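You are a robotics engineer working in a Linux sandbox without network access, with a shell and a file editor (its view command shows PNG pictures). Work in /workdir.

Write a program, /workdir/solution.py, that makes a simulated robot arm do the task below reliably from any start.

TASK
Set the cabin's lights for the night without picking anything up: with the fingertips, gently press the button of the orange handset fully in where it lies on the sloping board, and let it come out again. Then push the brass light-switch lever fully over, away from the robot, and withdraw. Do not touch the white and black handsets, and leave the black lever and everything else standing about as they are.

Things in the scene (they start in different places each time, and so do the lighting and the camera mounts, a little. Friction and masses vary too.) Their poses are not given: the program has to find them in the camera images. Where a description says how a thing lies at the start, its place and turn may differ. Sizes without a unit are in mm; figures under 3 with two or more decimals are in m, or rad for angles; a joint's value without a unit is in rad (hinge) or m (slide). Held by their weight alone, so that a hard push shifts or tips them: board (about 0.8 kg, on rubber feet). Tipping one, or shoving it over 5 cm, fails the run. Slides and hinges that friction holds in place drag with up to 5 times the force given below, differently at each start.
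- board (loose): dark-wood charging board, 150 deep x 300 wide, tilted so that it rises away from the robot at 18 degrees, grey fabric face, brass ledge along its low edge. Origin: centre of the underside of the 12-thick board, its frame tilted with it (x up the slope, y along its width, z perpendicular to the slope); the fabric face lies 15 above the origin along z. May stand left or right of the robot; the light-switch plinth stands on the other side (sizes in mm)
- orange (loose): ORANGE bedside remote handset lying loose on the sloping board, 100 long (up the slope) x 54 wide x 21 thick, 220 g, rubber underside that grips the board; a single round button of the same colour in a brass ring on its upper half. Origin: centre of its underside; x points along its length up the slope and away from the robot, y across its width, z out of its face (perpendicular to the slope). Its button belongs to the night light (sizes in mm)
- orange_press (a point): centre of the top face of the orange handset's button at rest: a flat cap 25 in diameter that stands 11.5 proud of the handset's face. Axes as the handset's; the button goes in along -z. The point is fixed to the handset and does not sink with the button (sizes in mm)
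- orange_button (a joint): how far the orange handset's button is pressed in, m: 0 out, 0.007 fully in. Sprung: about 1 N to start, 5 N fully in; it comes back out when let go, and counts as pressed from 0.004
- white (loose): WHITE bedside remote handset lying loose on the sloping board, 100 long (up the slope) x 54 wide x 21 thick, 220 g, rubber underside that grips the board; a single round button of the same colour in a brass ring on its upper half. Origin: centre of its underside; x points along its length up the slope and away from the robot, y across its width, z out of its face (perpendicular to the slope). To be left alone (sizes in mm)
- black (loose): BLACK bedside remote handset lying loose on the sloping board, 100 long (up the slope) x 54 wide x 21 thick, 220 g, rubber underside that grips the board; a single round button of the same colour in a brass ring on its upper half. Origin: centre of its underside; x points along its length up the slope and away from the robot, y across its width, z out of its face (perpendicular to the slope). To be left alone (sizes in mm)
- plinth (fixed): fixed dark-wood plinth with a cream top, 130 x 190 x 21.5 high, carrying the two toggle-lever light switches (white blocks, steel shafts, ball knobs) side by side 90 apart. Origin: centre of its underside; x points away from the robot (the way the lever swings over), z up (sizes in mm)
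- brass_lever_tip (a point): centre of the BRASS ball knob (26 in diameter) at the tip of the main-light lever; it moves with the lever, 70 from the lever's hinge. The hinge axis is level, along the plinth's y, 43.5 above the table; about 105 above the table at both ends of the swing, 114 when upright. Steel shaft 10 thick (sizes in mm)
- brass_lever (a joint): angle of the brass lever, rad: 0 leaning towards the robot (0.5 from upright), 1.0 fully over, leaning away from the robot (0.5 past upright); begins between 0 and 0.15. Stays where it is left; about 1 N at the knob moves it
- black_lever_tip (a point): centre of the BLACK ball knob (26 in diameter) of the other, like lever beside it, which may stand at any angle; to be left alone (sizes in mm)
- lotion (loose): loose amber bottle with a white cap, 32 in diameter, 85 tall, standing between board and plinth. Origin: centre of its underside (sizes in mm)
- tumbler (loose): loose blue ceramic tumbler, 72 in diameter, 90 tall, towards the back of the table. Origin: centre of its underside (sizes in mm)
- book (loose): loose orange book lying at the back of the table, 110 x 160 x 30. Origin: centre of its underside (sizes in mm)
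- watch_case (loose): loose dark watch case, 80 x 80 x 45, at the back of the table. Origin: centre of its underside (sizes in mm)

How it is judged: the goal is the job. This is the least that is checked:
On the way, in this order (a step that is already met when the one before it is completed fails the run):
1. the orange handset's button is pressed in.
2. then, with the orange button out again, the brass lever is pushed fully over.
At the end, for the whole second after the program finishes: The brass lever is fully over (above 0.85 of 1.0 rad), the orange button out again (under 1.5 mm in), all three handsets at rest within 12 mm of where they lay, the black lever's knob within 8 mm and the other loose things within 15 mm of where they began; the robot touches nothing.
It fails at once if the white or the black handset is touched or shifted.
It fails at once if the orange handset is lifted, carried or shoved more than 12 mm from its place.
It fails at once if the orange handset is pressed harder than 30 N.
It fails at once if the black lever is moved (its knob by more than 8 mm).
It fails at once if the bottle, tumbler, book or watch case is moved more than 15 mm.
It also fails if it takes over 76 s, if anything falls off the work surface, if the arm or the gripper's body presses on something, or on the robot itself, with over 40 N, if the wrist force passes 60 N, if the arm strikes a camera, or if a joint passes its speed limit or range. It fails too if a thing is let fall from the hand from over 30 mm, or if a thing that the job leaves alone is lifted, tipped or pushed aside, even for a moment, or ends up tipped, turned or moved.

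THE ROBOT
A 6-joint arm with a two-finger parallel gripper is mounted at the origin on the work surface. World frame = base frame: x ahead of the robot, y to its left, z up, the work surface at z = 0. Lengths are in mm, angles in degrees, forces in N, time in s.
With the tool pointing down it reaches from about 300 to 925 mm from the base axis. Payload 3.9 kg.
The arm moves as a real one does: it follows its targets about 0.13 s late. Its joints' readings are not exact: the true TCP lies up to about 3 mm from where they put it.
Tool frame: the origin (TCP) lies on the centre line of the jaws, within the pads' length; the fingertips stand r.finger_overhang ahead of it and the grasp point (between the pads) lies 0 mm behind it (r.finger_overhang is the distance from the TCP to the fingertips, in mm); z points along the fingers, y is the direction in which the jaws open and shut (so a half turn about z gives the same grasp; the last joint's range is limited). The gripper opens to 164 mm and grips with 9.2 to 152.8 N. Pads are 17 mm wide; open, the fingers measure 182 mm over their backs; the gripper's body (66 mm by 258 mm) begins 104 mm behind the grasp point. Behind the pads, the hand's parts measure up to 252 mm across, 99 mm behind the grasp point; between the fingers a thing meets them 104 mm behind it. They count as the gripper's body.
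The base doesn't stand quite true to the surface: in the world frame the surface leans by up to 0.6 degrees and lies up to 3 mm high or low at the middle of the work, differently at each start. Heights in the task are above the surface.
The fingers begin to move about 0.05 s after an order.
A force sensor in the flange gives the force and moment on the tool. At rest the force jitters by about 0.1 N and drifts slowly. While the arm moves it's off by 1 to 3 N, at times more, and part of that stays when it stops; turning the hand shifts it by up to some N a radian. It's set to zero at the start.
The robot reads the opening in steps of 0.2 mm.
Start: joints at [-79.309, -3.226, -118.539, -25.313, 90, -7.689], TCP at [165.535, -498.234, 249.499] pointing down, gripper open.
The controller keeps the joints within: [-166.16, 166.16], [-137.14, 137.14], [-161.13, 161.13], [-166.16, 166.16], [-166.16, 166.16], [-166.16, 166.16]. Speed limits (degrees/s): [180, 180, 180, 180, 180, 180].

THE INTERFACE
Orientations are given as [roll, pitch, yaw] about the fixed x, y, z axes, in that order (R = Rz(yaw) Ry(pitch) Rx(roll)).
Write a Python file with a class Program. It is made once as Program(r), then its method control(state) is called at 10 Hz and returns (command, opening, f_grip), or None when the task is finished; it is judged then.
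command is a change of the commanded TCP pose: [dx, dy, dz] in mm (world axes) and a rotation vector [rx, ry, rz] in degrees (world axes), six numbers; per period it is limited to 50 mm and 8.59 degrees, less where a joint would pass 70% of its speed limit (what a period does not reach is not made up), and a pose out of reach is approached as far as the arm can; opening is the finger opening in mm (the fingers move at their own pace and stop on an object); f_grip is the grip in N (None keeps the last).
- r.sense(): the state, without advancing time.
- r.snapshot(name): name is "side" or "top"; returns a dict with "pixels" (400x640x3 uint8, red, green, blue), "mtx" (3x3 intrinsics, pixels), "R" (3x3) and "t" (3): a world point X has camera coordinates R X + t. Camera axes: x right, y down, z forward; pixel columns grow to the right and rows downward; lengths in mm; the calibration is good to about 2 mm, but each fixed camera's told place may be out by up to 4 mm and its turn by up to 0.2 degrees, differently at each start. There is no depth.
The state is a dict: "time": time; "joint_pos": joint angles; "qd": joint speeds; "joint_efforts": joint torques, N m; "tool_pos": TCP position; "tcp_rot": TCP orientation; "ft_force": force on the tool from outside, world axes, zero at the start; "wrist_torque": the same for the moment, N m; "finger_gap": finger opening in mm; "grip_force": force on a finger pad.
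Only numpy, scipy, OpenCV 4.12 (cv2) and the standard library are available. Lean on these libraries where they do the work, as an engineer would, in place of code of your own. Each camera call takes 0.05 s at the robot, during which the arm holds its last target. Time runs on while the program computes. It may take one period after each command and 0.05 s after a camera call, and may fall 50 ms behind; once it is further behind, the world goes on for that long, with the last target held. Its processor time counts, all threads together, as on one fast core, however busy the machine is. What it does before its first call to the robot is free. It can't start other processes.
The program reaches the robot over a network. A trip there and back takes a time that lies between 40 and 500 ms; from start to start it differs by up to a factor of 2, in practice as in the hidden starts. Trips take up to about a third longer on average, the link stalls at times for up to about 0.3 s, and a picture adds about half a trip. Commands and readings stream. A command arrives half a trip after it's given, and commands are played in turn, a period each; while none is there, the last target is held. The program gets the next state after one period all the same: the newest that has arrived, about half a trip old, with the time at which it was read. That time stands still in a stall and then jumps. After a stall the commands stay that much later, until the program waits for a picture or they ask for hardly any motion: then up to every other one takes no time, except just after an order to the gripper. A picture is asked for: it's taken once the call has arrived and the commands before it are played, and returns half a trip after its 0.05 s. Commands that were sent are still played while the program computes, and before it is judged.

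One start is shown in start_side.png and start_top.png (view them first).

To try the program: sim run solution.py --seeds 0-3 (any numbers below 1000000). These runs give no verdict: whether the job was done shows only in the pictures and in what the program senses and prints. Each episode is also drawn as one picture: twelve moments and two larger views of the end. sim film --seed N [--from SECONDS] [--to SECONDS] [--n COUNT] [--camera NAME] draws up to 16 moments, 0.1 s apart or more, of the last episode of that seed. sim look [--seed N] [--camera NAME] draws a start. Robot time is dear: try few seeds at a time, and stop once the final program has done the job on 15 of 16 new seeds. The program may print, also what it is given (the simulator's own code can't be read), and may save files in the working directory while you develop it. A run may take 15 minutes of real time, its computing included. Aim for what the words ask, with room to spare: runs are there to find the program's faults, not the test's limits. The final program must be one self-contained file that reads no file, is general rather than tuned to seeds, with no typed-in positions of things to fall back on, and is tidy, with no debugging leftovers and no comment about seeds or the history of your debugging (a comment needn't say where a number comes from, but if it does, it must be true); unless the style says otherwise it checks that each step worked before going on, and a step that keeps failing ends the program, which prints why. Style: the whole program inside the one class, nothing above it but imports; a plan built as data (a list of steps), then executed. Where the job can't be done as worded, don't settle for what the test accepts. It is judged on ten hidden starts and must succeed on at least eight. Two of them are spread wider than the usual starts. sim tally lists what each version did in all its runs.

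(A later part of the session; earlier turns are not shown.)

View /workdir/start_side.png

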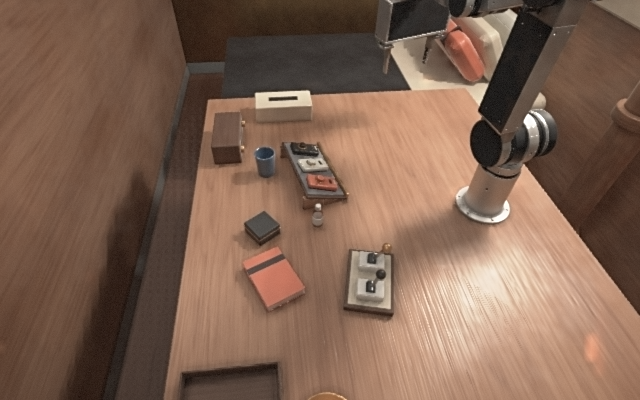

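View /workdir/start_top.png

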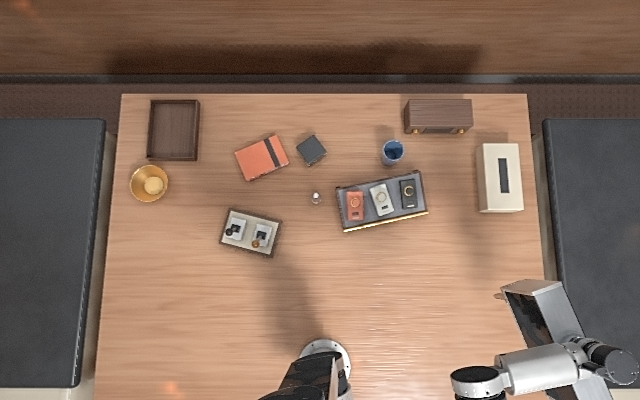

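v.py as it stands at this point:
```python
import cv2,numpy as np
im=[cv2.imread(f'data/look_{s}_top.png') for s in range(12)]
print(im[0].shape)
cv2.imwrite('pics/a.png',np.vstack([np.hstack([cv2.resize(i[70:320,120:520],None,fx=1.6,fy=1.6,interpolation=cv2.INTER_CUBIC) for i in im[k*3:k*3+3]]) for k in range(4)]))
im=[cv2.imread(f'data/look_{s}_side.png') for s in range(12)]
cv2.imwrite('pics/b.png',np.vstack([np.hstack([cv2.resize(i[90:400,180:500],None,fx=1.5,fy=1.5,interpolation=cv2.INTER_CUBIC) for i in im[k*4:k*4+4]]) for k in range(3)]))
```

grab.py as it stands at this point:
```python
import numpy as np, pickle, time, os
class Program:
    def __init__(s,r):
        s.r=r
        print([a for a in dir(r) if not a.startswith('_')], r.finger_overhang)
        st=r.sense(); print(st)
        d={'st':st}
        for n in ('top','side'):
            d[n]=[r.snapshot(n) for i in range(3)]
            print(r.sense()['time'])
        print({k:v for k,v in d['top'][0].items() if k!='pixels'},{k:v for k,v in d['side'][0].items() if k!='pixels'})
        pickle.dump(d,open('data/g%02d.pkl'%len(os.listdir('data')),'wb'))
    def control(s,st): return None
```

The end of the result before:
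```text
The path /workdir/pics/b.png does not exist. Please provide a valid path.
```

```bash
cd /workdir; ls pics; rm data/look*; n=3; for s in 0 1 2 3 4 5 6 7 8 9 10 11; do for c in top side; do cp pics/look_$n.png data/look_${s}_$c.png; n=$((n+1)); done; done; python3 v.py
```

View /workdir/pics/a.png

View /workdir/pics/b.png

```text
look_1.png
look_10.png
look_11.png
look_12.png
look_13.png
look_14.png
look_15.png
look_16.png
look_17.png
look_18.png
look_19.png
look_2.png
look_20.png
look_21.png
look_22.png
look_23.png
look_24.png
look_25.png
look_26.png
look_3.png
look_4.png
look_5.png
look_6.png
look_7.png
look_8.png
look_9.png
(400, 640, 3)
```

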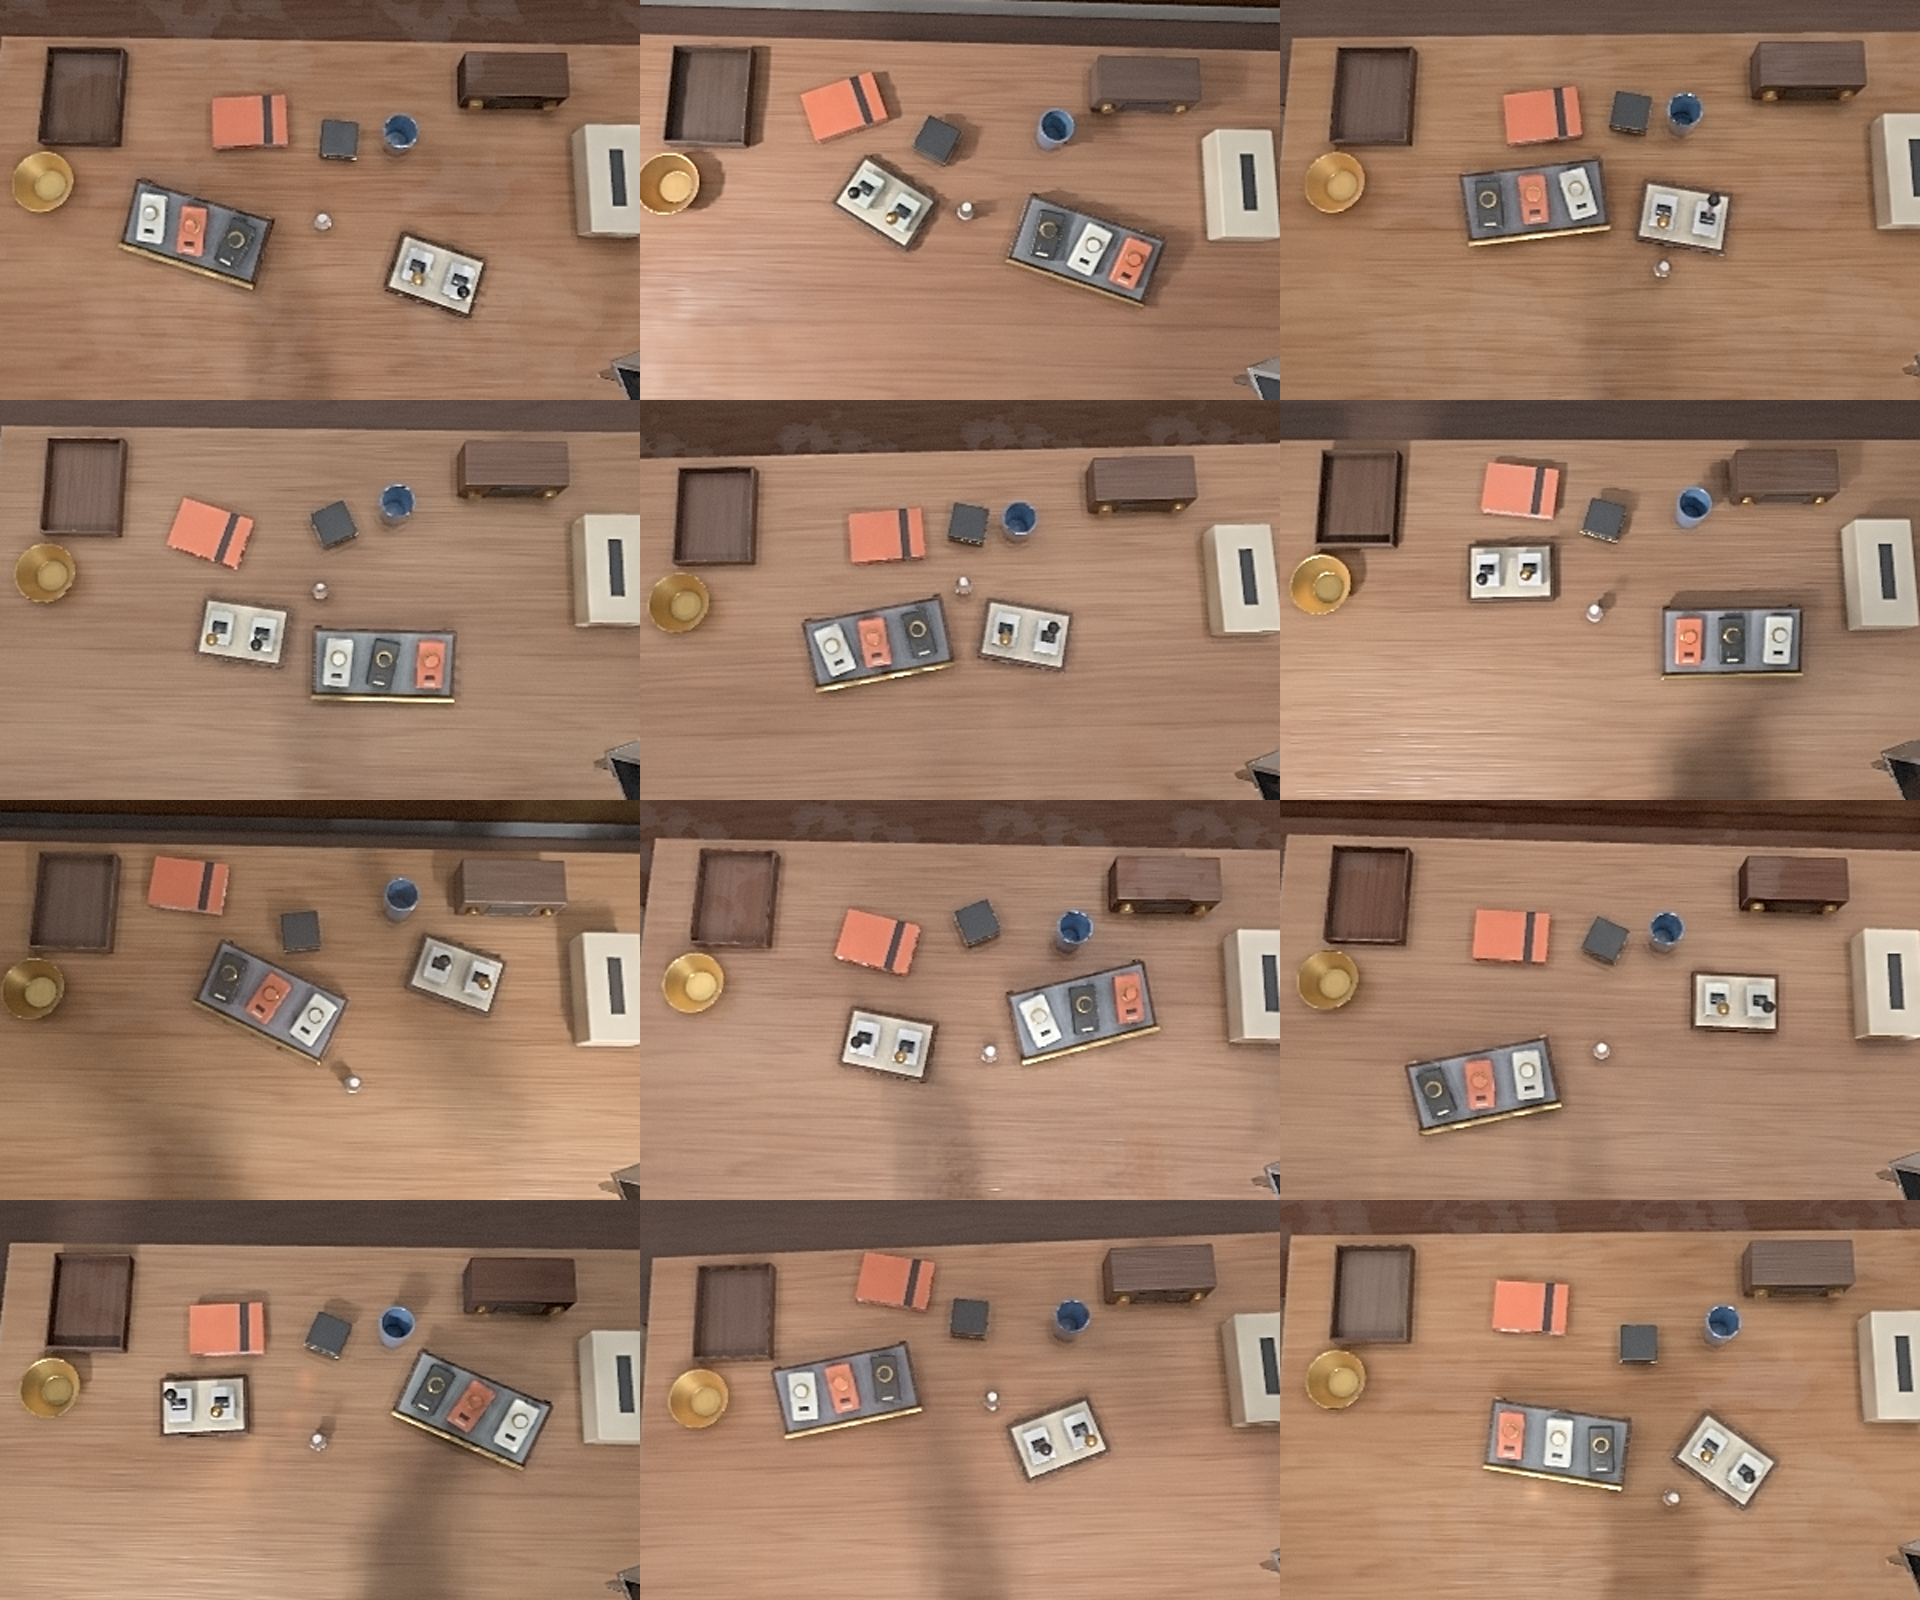

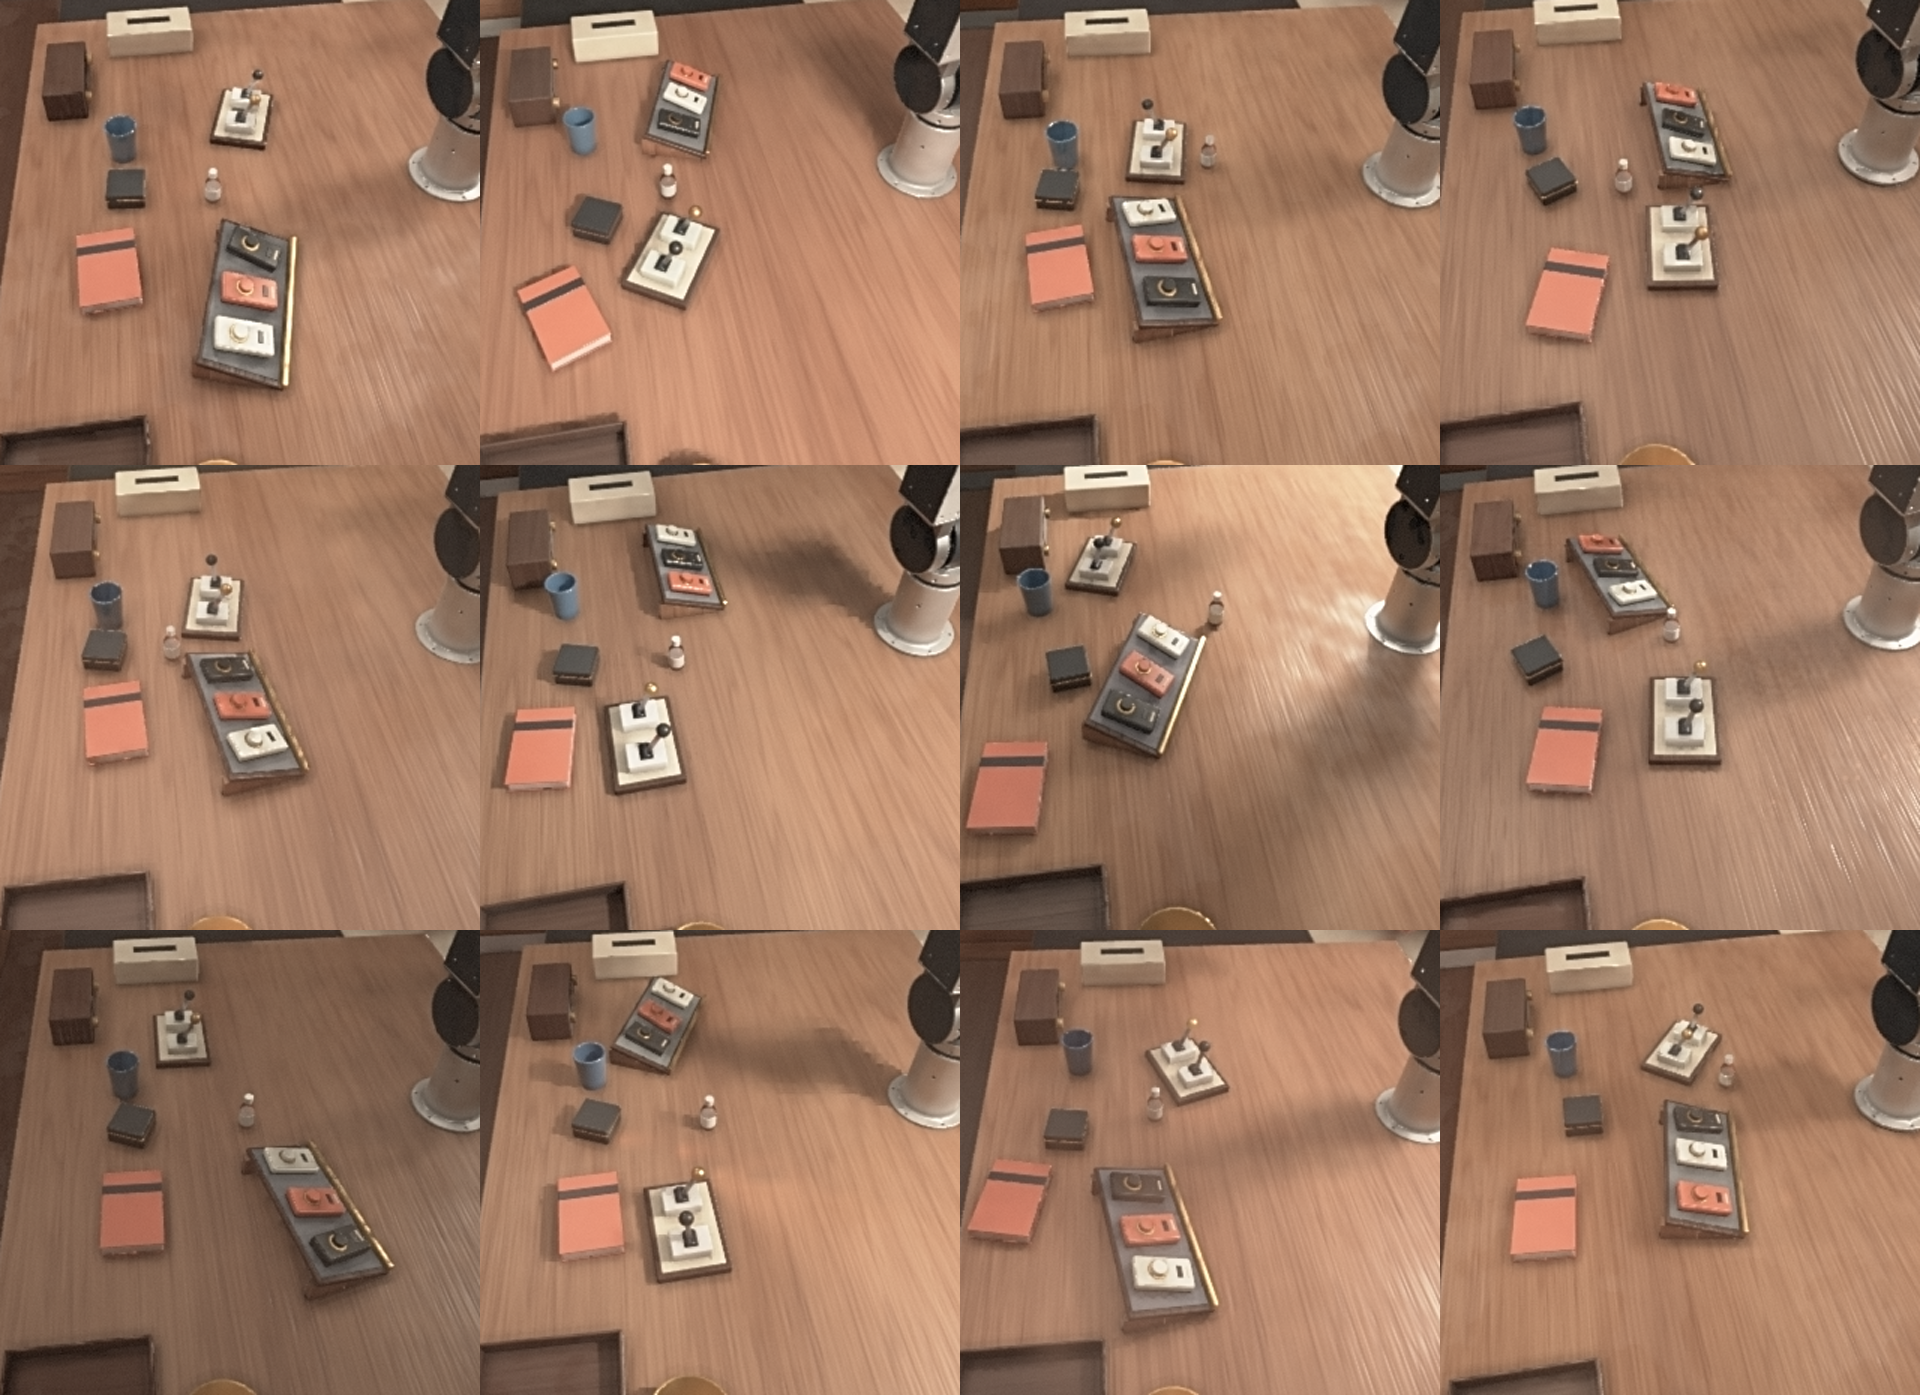

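```bash
cd /workdir; cat > grab.py <<'E'
import numpy as np, pickle, time, os
class Program:
    def __init__(s,r):
        d={n:[r.snapshot(n)] for n in ('top','side')}
        pickle.dump(d,open('data/g%02d.pkl'%len([f for f in os.listdir('data') if f[0]=='g']),'wb'))
    def control(s,st): return None
E
for s in $(seq 1 15); do sim run grab.py --seeds $s | head -1; done
cat > v.py <<'E'
import cv2,numpy as np,pickle
d=pickle.load(open('data/g00.pkl','rb'))
a=d['top'][0]['pixels'].astype(float);b=d['top'][1]['pixels'].astype(float)
print((a-b).std(), np.abs(a[...,::-1]-cv2.imread('data/look_0_top.png')).mean())
z=lambda i:cv2.resize(i[...,::-1],None,fx=8,fy=8,interpolation=cv2.INTER_CUBIC)
t=d['top'][0]['pixels'];s=d['side'][0]['pixels']
cv2.imwrite('pics/a.png',np.vstack([np.hstack([z(t[175:260,185:300]),z(t[200:285,335:450])]),np.hstack([z(s[230:355,285:400]),z(s[100:225,285:400])])]))
for k in range(16):
    d=pickle.load(open('data/g%02d.pkl'%k,'rb'))
    print([(np.round(-c['R'].T@c['t']),round(c['mtx'][0,0])) for c in (d['top'][0],d['side'][0])])
E
python3 v.py
```

View /workdir/pics/a.png

```text
seed 1: ran (1.82 s)
seed 2: ran (1.88 s)
seed 3: ran (2.1 s)
seed 4: ran (2.09 s)
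seed 5: ran (2.17 s)
seed 6: ran (2.13 s)
seed 7: ran (1.96 s)
seed 8: ran (2.3 s)
seed 9: ran (1.91 s)
seed 10: ran (1.87 s)
seed 11: ran (1.9 s)
seed 12: ran (1.93 s)
seed 13: ran (2.11 s)
seed 14: ran (2.01 s)
seed 15: ran (1.86 s)
3.110899821103229 2.36391015625
[(array([ 352.,   -5., 1234.]), 359), (array([647., 803., 925.]), 384)]
[(array([ 364.,   22., 1216.]), 359), (array([670., 807., 912.]), 384)]
[(array([ 348.,  -15., 1213.]), 359), (array([646., 809., 926.]), 384)]
[(array([ 367.,  -13., 1243.]), 359), (array([655., 814., 910.]), 384)]
[(array([ 377.,   -5., 1243.]), 359), (array([645., 820., 912.]), 384)]
[(array([ 357.,  -10., 1246.]), 359), (array([654., 798., 936.]), 384)]
[(array([ 358.,    3., 1216.]), 359), (array([655., 829., 906.]), 384)]
[(array([ 333.,   -8., 1223.]), 359), (array([635., 794., 918.]), 384)]
[(array([ 357.,   18., 1248.]), 359), (array([675., 828., 910.]), 384)]
[(array([ 374.,   -0., 1231.]), 359), (array([645., 832., 912.]), 384)]
[(array([ 357.,   -9., 1238.]), 359), (array([664., 827., 913.]), 384)]
[(array([ 360.,    7., 1245.]), 359), (array([659., 798., 915.]), 384)]
[(array([ 354.,   21., 1220.]), 359), (array([659., 832., 928.]), 384)]
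[(array([ 384.,    8., 1243.]), 359), (array([675., 807., 923.]), 384)]
[(array([ 377.,   19., 1222.]), 359), (array([636., 803., 923.]), 384)]
[(array([ 379.,  -19., 1238.]), 359), (array([665., 804., 916.]), 384)]
```

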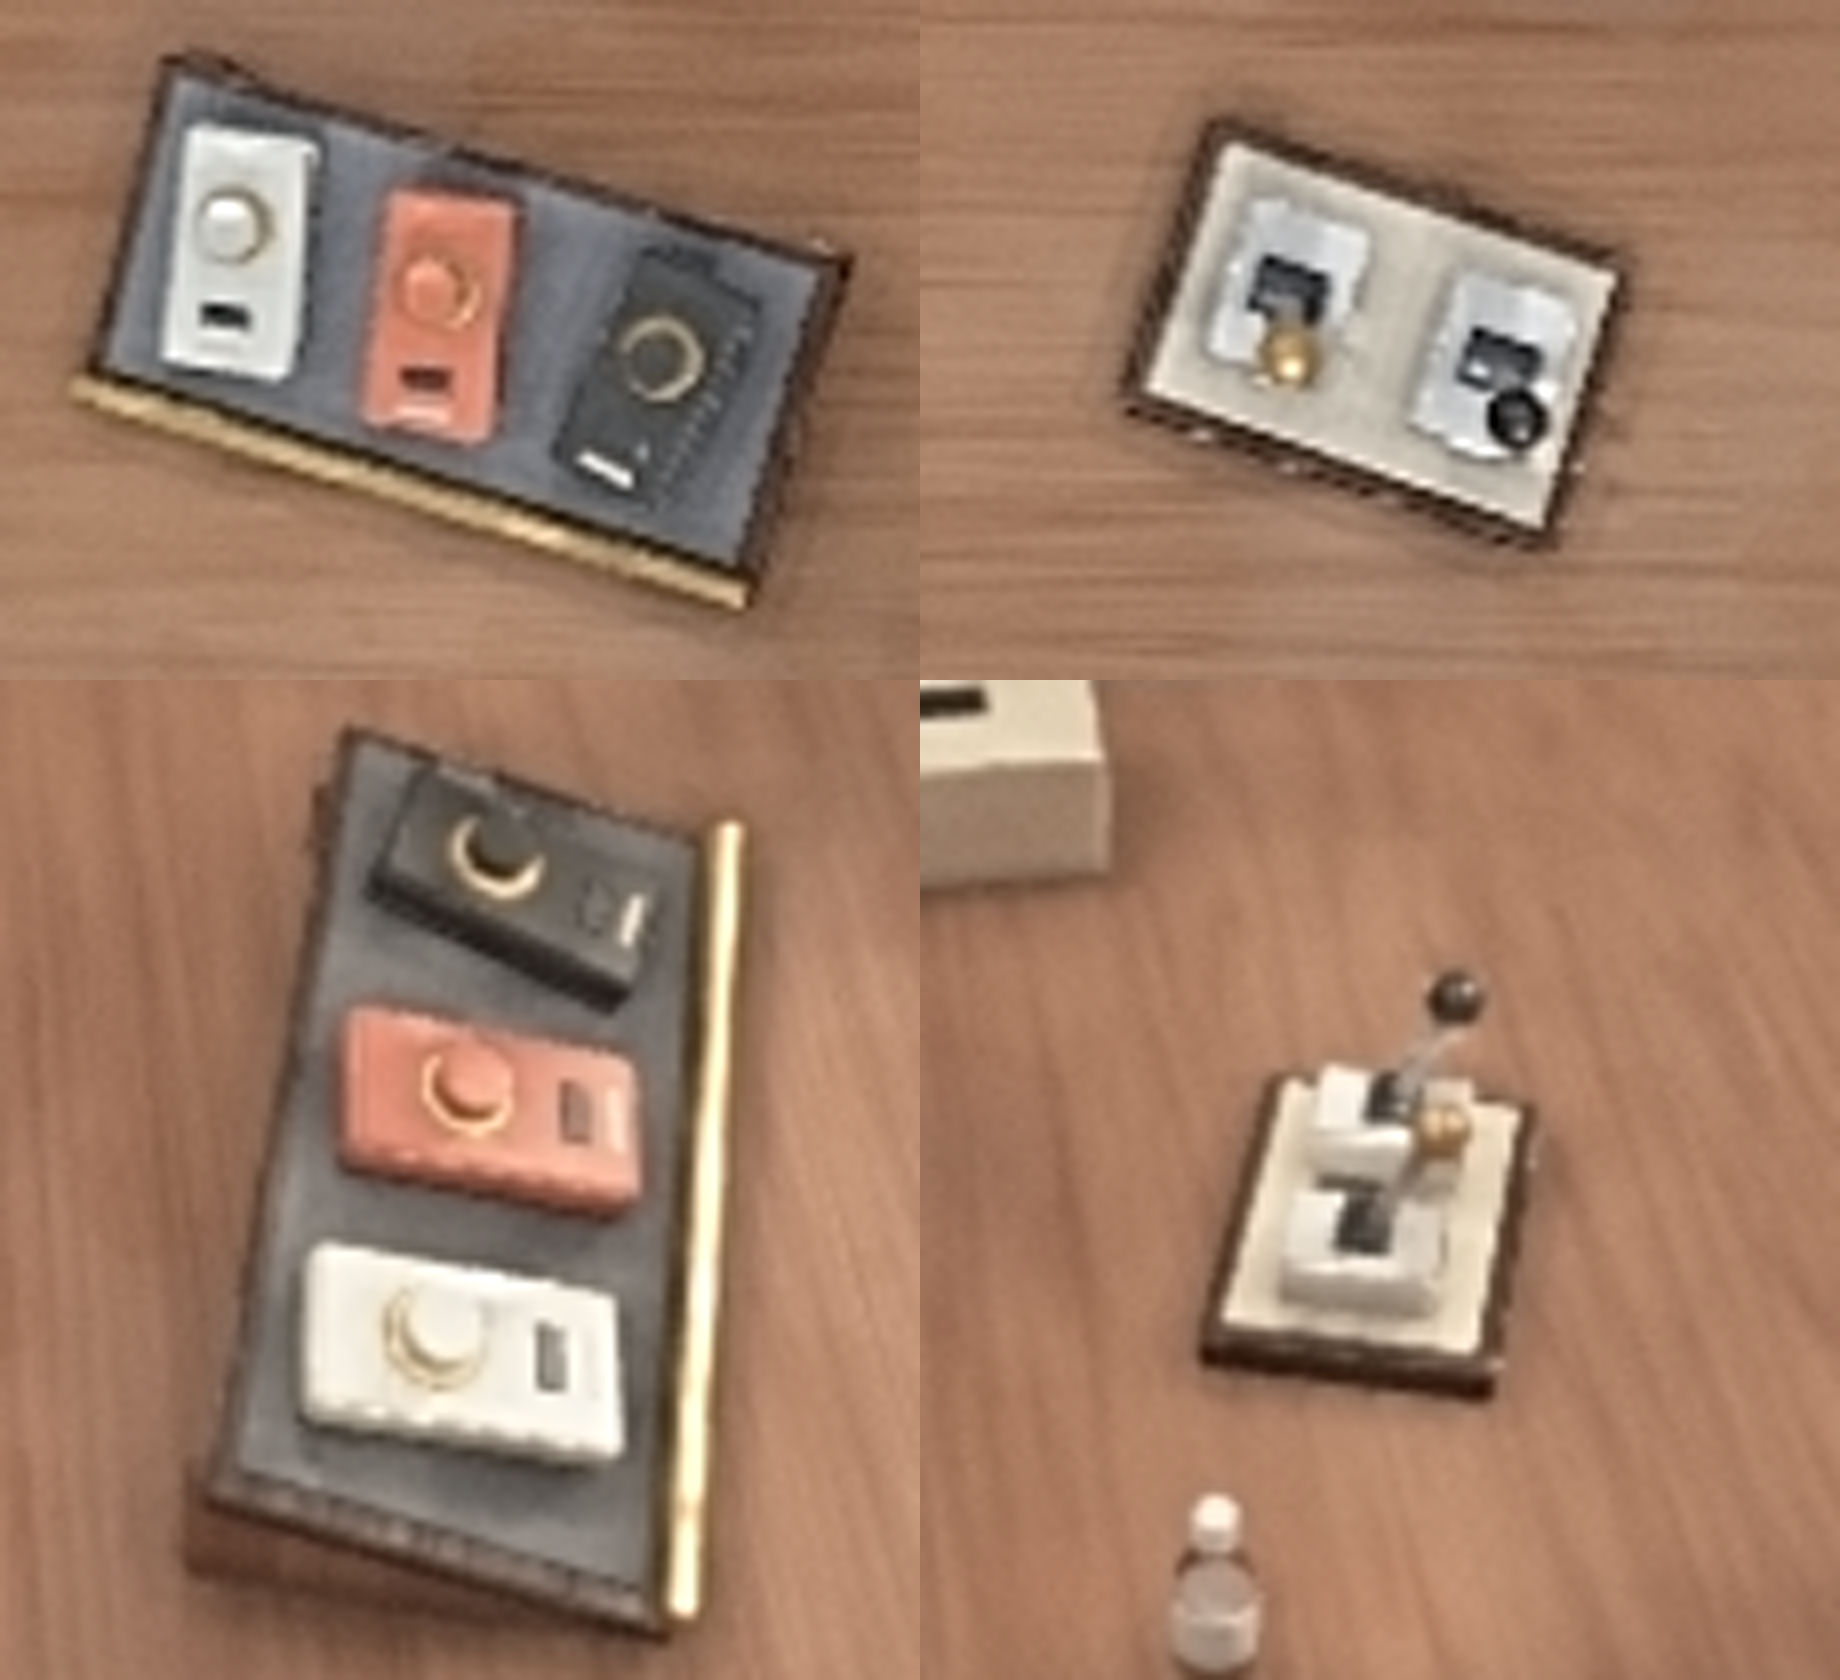

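```bash
cd /workdir; cat > vis.py <<'E'
import itertools, time, pickle
import cv2, numpy as np
from scipy.optimize import least_squares, approx_fprime
from scipy.spatial.transform import Rotation
D=dict(bz=28.,fx=140.,fy=290.,lx=-78.,lw=8.,lh=26.,btn=14.,ring=34.,disp=-27.,cx=118.,cy=178.,kx=70.,ky=50.,kz=43.5,hx=26.,hy=28.,hz=50.,pitch=92.,footx=65.)
COL=dict(table=(172,125,98),wood=(62,45,38),fabric=(118,116,122),brass=(205,165,95),orange=(228,125,95),white=(215,213,205),black=(68,66,64),cream=(200,190,168),steel=(150,145,140),dark=(60,58,60))
CUBE=np.array(list(itertools.product((-.5,.5),(-.5,.5),(0,1))))
a=np.linspace(0,2*np.pi,16,endpoint=False)
DRUM=np.array([(np.cos(t)/2,np.sin(t)/2,z) for t in a for z in (0,1)])
k=np.arange(100)+.5
z=1-2*k/100; BALL=.5*np.c_[np.sqrt(1-z*z)*np.cos(2.39996*k),np.sqrt(1-z*z)*np.sin(2.39996*k),z]
def frame(x,y,z,yaw=0,pitch=0):
    c,s,cp,sp=np.cos(np.radians(yaw)),np.sin(np.radians(yaw)),np.cos(np.radians(pitch)),np.sin(np.radians(pitch))
    return np.array([[c*cp,-s,c*sp,x],[s*cp,c,s*sp,y],[-sp,0,cp,z],[0,0,0,1]])
def solid(T,shape,size,at,colour,top=True):
    P=(shape*size+at)@T[:3,:3].T+T[:3,3]
    return [(P,colour),(P[1::2],colour)] if top else [(P,colour)]
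def board(p,order,D=D):
    T=frame(p[0],p[1],p[2]+D['bz'],p[3],-18)
    parts=solid(T,CUBE,(150,300,12),(0,0,0),'wood')+solid(T,CUBE,(D['fx'],D['fy'],0),(0,0,15),'fabric',False)+solid(T,CUBE,(D['lw'],300,D['lh']),(D['lx'],0,0),'brass')
    for name,(x,y,yaw) in zip(order,np.reshape(p[4:],(3,3))):
        H=T@frame(x,y,15,yaw)
        parts+=solid(H,CUBE,(100,54,21),(0,0,0),name)+solid(H,CUBE,(10,20,0),(D['disp'],0,21),'dark',False)+solid(H,DRUM,(D['ring'],D['ring'],0),(D['btn'],0,23),'brass',False)+solid(H,DRUM,(25,25,9.5),(D['btn'],0,23),name)
    return parts
def plinth(p,order,D=D):
    T=frame(*p[:4])
    parts=solid(T,CUBE,(130,190,20),(0,0,0),'wood')+solid(T,CUBE,(D['cx'],D['cy'],0),(0,0,21.5),'cream',False)
    for y in (-45,45):
        parts+=solid(T,CUBE,(D['kx'],D['ky'],D['kz']-21.5),(0,y,21.5),'white')+solid(T,CUBE,(D['hx'],D['hy'],D['hz']-43.5),(0,y,43.5),'dark',False)
    for name,y,ang in zip(order,(-45,45),p[4:]):
        L=T@frame(0,y,43.5,0,ang)
        parts+=solid(L,DRUM,(10,10,50),(0,0,10),'steel',False)+solid(L,BALL,26,(0,0,70),name,False)
    return parts
def project(cam,P):
    q=(P@cam['R'].T+cam['t'])@cam['mtx'].T
    return q[:,:2]/q[:,2:]
S=4
def labels(parts,cam,corner,size):
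    im=np.zeros((size[1]*S,size[0]*S),np.uint8)
    for i,(P,_) in enumerate(parts,1):
        uv=((project(cam,P)-corner+.5)*S-.5)*16
        cv2.fillConvexPoly(im,cv2.convexHull(uv.round().astype(np.int32)),i,cv2.LINE_8,4)
    return im
def paint(lab,pal):
    lut=np.zeros((256,1,3),np.uint8);lut[:len(pal),0]=pal
    return cv2.resize(cv2.applyColorMap(lab,lut),None,fx=1/S,fy=1/S,interpolation=cv2.INTER_AREA).astype(np.float32)
def nominal(parts): return np.array([COL['table']]+[COL[c] for _,c in parts])
def overhead(x,y,h,px,size,H=1e5):
    R=np.array([[0,-1,0],[-1,0,0],[0,0,-1.]])
    return dict(R=R,t=-R@[x,y,h+H],mtx=np.array([[H/px,0,(size[0]-1)/2],[0,H/px,(size[1]-1)/2],[0,0,1]]))
def rectify(cam,h,view,size):
    hom=lambda c:c['mtx']@np.c_[c['R'][:,:2],c['R'][:,2]*h+c['t']]
    M=hom(view)@np.linalg.inv(hom(cam))
    return cv2.warpPerspective(cam['pixels'],M,size),np.linalg.inv(hom(view))
def feat(im):
    return cv2.cvtColor(im.astype(np.float32)/255,cv2.COLOR_RGB2Lab)*np.float32([1,2,2])
def search(cam,model,rest,orders,h):
    size=(280,150);px=5
    im,back=rectify(cam,h,overhead(575,0,h,px,size),size); im=feat(im)
    best=(-1,)
    for order in orders:
        for yaw in range(-64,65,8):
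            parts=model([0,0,0,yaw,*rest],order)
            ext=np.abs(np.vstack([P for P,_ in parts])).max(0)
            ts=tuple(int(2*e/px)+5 for e in ext[1::-1])
            t=feat(paint(labels(parts,overhead(0,0,h,px,ts),0,ts),nominal(parts)))
            _,s,_,at=cv2.minMaxLoc(cv2.matchTemplate(im,t,cv2.TM_CCOEFF_NORMED))
            if s>best[0]:
                q=back@[at[0]+(ts[0]-1)/2,at[1]+(ts[1]-1)/2,1]
                best=(s,np.array([*q[:2]/q[2],0,yaw,*rest]),order)
    return best
def window(cam,parts):
    uv=project(cam,np.vstack([P for P,_ in parts]))
    lo=np.maximum(uv.min(0)-7,0).astype(int);hi=np.minimum(uv.max(0)+8,(640,400)).astype(int)
    return lo,hi-lo,cam['pixels'][lo[1]:hi[1],lo[0]:hi[0]].astype(np.float32)
def palette(lab,img,parts):
    big=cv2.resize(img,None,fx=S,fy=S).reshape(-1,3);n=len(parts)+1
    w=3*S*S
    return ((np.stack([np.bincount(lab.ravel(),big[:,c],n) for c in range(3)],1)+w*nominal(parts))/(np.bincount(lab.ravel(),minlength=n)[:,None]+w))
def fit(cams,model,p,step,blurs=(2,1,.6),shift=np.zeros(4)):
    wins=[window(c,model(p)) for c in cams]
    x=np.r_[p,shift];step=np.r_[step,[.4]*4]
    def labs(x):
        parts=model(x[:-4])
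        return [labels(parts,c,w[0]+s,w[1]) for c,w,s in zip(cams,wins,x[-4:].reshape(2,2))]
    for blur in blurs:
        L=labs(x)
        pals=[palette(l,w[2],model(x[:-4])) for l,w in zip(L,wins)]
        masks=[cv2.dilate(l[::S,::S],np.ones((7,7)))>0 for l in L]
        def res(d):
            y=x+d*step
            r=np.concatenate([cv2.GaussianBlur(paint(l,pal)-w[2],(0,0),blur)[m].ravel() for l,pal,w,m in zip(labs(y),pals,wins,masks)])/15
            return np.r_[r/(1+r*r/4)**.25,y[2]/2.5*3,y[-4:]*3]
        def jac(d): return np.stack([res(d+e/2)-res(d-e/2) for e in np.eye(len(d))],1)
        d=np.zeros(len(x))
        for it in range(4):
            J=jac(d);r=res(d)
            dd=-np.linalg.solve(J.T@J+.1*np.eye(len(d)),J.T@r); d+=dd
            if np.abs(dd).max()<.2:break
        x=x+d*step
    return x,[(w[2],paint(l,pal)) for l,pal,w in zip(labs(x),pals,wins)],np.mean(r**2)
def levers(cams,p):
    wins=[window(c,plinth([*p[:4],a,-a],('brass','black'))+plinth([*p[:4],-a,a],('brass','black'))) for c in cams for a in [29]]
    def cost(ang,order):
        parts=plinth([*p[:4],*ang],order)
        return sum((cv2.GaussianBlur(feat(paint(labels(parts,c,w[0],w[1]),nominal(parts)))-feat(w[2]),(0,0),1)**2).sum() for c,w in zip(cams,wins))
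    out=[]
    for order in (('brass','black'),('black','brass')):
        ang=[-25,-25]
        for i in (0,1):
            cs=[]
            for a in np.linspace(-28,28,9):
                ang[i]=a;cs.append((cost(ang,order),a))
            c,ang[i]=min(cs)
        out.append((c,list(ang),order))
    return sorted(out)
if __name__=='__main__':
    cv2.setNumThreads(1);rows=[];R=[]
    for k in range(16):
        d=pickle.load(open('data/g%02d.pkl'%k,'rb'));cams=[d['top'][0],d['side'][0]]
        t=time.time()
        s,p,order=search(cams[0],board,[0,-92,0,0,0,0,0,92,0],list(itertools.permutations(('orange','white','black'))),50)
        t1=time.time()
        x,ims,c=fit(cams,lambda p:board(p,order),p,[1.5,1.5,1.5,1]+[1.5,1.5,2]*3)
        print(k,round(s,2),order,x.round(1).tolist(),round(c,2),round(t1-t,2),round(time.time()-t1,2))
        s,p,_=search(cams[0],plinth,[],[()],25)
        y,_,c=fit(cams,lambda p:plinth(p,()),p,[1.5,1.5,1.5,1],(2,))
        l=levers(cams,y);o2=l[0][2]
        y,ims2,c=fit(cams,lambda p:plinth(p,o2),np.r_[y[:4],l[0][1]],[1.5,1.5,1.5,1,2,2],(1,.6))
        print('   ',round(s,2),o2,round(l[1][0]/l[0][0],3),y.round(1).tolist(),round(c,2),round(time.time()-t,2))
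        R.append((x,order,y,o2))
        row=np.zeros((130,800,3),np.uint8);o=0
        for a in [i for pr in ims+ims2 for i in pr]:
            a=a[:130,:800-o];row[:a.shape[0],o:o+a.shape[1]]=a;o+=a.shape[1]
        rows.append(row)
    pickle.dump(R,open('data/fits.pkl','wb'))
    cv2.imwrite('pics/a.png',cv2.resize(np.vstack(rows[:6])[...,::-1],None,fx=2.5,fy=2.5,interpolation=cv2.INTER_CUBIC))
E
OMP_NUM_THREADS=1 OPENBLAS_NUM_THREADS=1 python3 vis.py
```

View /workdir/pics/a.png

```text
0 0.82 ('black', 'orange', 'white') [497.5, 274.1, 1.6, -16.6, -1.6, -93.7, -9.1, 1.5, 0.3, 8.2, 1.3, 88.0, 8.4, -0.6, 3.0, 3.5, 0.5] 1.04 0.58 0.81
    0.79 ('black', 'brass') 1.135 [418.8, -235.3, 3.3, -18.5, -20.6, -25.8, 0.7, -0.4, -0.1, -1.0] 1.61 1.75
1 0.8 ('orange', 'white', 'black') [478.9, -275.2, -1.1, -17.7, -0.3, -82.1, -2.8, 0.0, 4.5, -6.9, 16.8, 88.0, 5.5, 1.4, 1.5, 1.7, -0.2] 1.32 0.46 0.64
    0.75 ('brass', 'black') 1.185 [577.4, 147.5, -18.7, -30.9, -22.4, -21.1, 3.7, -0.8, -1.6, 2.5] 2.08 1.51
2 0.81 ('white', 'orange', 'black') [571.7, 181.4, -7.1, 6.8, 2.9, -96.0, 9.2, 2.9, -5.3, -1.1, -0.1, 86.6, -3.4, -0.4, -0.7, -0.5, 1.2] 1.12 0.47 0.72
    0.79 ('black', 'brass') 1.496 [536.1, -147.4, -17.3, -9.8, 23.2, -27.3, 2.5, -0.8, -1.4, 0.9] 1.21 1.53
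3 0.8 ('orange', 'black', 'white') [424.4, -123.1, -6.8, -0.3, 1.5, -99.1, -0.6, -1.5, -0.8, -10.3, 2.4, 91.5, -4.6, -0.0, 0.0, -0.1, -0.1] 1.2 0.46 0.61
    0.78 ('black', 'brass') 1.248 [479.8, 168.8, -12.0, -8.0, -22.8, -26.1, 1.6, 0.5, 0.3, -0.0] 1.23 1.43
4 0.8 ('black', 'orange', 'white') [510.3, 184.7, 4.3, 9.5, 5.5, -90.7, 5.8, 8.7, 3.1, -1.2, 8.8, 85.5, 9.6, -2.5, -1.8, -1.1, 0.9] 1.04 0.47 0.72
    0.77 ('black', 'brass') 1.206 [519.0, -145.0, -9.1, -11.4, 8.2, -23.9, 2.0, -0.8, -0.8, 0.9] 1.16 1.53
5 0.8 ('white', 'black', 'orange') [483.9, -285.5, -8.0, 1.2, 0.2, -89.2, -2.3, 3.0, 2.4, 1.3, 0.1, 98.0, -0.9, 2.3, 0.3, 0.4, -0.4] 1.55 0.47 0.59
    0.73 ('brass', 'black') 1.09 [634.4, 184.0, -11.1, 1.3, -21.2, -27.8, 4.4, -0.0, -0.5, -1.5] 2.21 1.43
6 0.74 ('white', 'orange', 'black') [593.9, 112.0, 6.8, -24.7, -0.6, -107.1, -9.5, 0.4, -5.6, -10.7, -0.4, 89.4, 2.4, -1.2, 0.2, 0.4, -0.6] 1.32 0.47 0.76
    0.75 ('brass', 'black') 1.115 [650.7, -288.9, 2.3, -19.3, -23.0, -10.8, 0.1, 0.7, 0.4, -0.2] 1.59 1.58
7 0.79 ('orange', 'black', 'white') [558.8, -219.2, 5.5, 15.9, 8.7, -96.0, -5.8, 7.0, -3.9, -7.6, 7.2, 92.1, 10.4, -1.0, -0.3, 1.0, -1.5] 1.25 0.46 0.65
    0.76 ('brass', 'black') 1.304 [481.7, 178.6, -4.1, -10.1, -24.0, -13.8, 1.1, -0.0, 0.3, -0.1] 1.46 1.48
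8 0.8 ('white', 'orange', 'black') [394.7, 260.9, 6.5, 12.7, 8.3, -95.4, -4.8, 7.1, 2.6, -6.3, 2.0, 90.3, 10.6, -2.5, -2.4, -0.9, 0.6] 1.0 0.46 0.77
    0.72 ('black', 'brass') 1.129 [582.7, -283.1, -4.0, -1.1, -19.9, -27.4, 0.7, -1.7, -1.8, 1.2] 1.08 1.54
9 0.74 ('white', 'orange', 'black') [570.9, -283.8, -7.5, -22.9, 5.1, -95.0, -3.6, 6.8, 5.5, -9.5, 15.7, 85.9, -4.7, -3.4, 2.0, 1.2, 0.8] 1.34 0.46 0.65
    0.71 ('brass', 'black') 1.208 [571.8, 263.8, -8.4, 4.0, -23.1, 6.5, 4.2, 1.0, -0.8, -4.2] 2.0 1.49
10 0.79 ('black', 'orange', 'white') [615.9, 294.1, 0.5, 10.2, 8.8, -92.7, -6.2, 9.2, 0.9, 1.4, 9.9, 84.8, -7.4, -2.6, -2.5, -1.8, 2.1] 0.99 0.46 0.73
    0.81 ('brass', 'black') 1.126 [482.8, -166.6, -7.8, 18.6, -25.8, -12.7, 0.0, 1.7, 2.6, 1.5] 1.24 1.54
11 0.79 ('black', 'white', 'orange') [464.5, 129.0, 1.4, -9.2, 6.0, -97.0, 10.4, 9.3, -5.1, 4.1, 8.8, 94.5, 3.9, -2.2, -2.3, 1.3, 0.2] 1.08 0.45 0.68
    0.82 ('black', 'brass') 1.094 [425.7, -241.4, -15.6, -36.5, -12.5, -25.7, 1.1, -1.3, 1.1, 2.3] 1.33 1.5
12 0.78 ('white', 'orange', 'black') [488.5, -152.6, -5.4, 11.0, 0.3, -93.4, -0.0, 0.4, 5.8, -6.0, 0.9, 88.7, 4.1, 1.6, 0.7, 0.9, 1.0] 1.76 0.5 0.62
    0.75 ('black', 'brass') 1.142 [589.0, 119.9, -20.8, -5.5, 16.7, -22.4, 4.1, 0.7, -0.0, 2.8] 2.15 1.46
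13 0.73 ('orange', 'white', 'black') [487.6, -192.1, -2.7, -29.3, 1.7, -97.5, -9.2, 0.6, 2.4, 0.4, -0.4, 96.2, -4.4, -4.2, 1.2, 0.6, 3.7] 1.6 0.46 0.7
    0.79 ('black', 'brass') 1.063 [550.8, 256.6, -11.8, -26.4, 12.7, -23.3, 3.3, -2.5, -6.3, 2.5] 2.05 1.55
14 0.74 ('black', 'white', 'orange') [591.2, -270.0, -0.6, 25.5, -2.1, -87.8, 1.3, 0.7, 4.5, -5.0, 0.3, 105.0, 3.8, -0.9, 0.1, 1.1, 1.5] 1.31 0.46 0.65
    0.75 ('brass', 'black') 1.153 [481.4, 188.5, -14.4, 10.4, -20.9, 27.9, 4.1, 1.1, 1.3, 0.7] 2.5 1.49
15 0.77 ('white', 'orange', 'black') [570.2, 294.4, -3.9, 16.5, 0.2, -89.7, -1.7, 0.3, -5.1, 1.4, -0.3, 92.1, -1.2, 2.4, 1.9, 1.9, -1.5] 1.62 0.45 0.8
    0.76 ('brass', 'black') 1.294 [467.8, -149.3, -16.8, -1.4, -26.0, 9.8, 2.3, 0.1, -1.1, 1.0] 1.74 1.58
```

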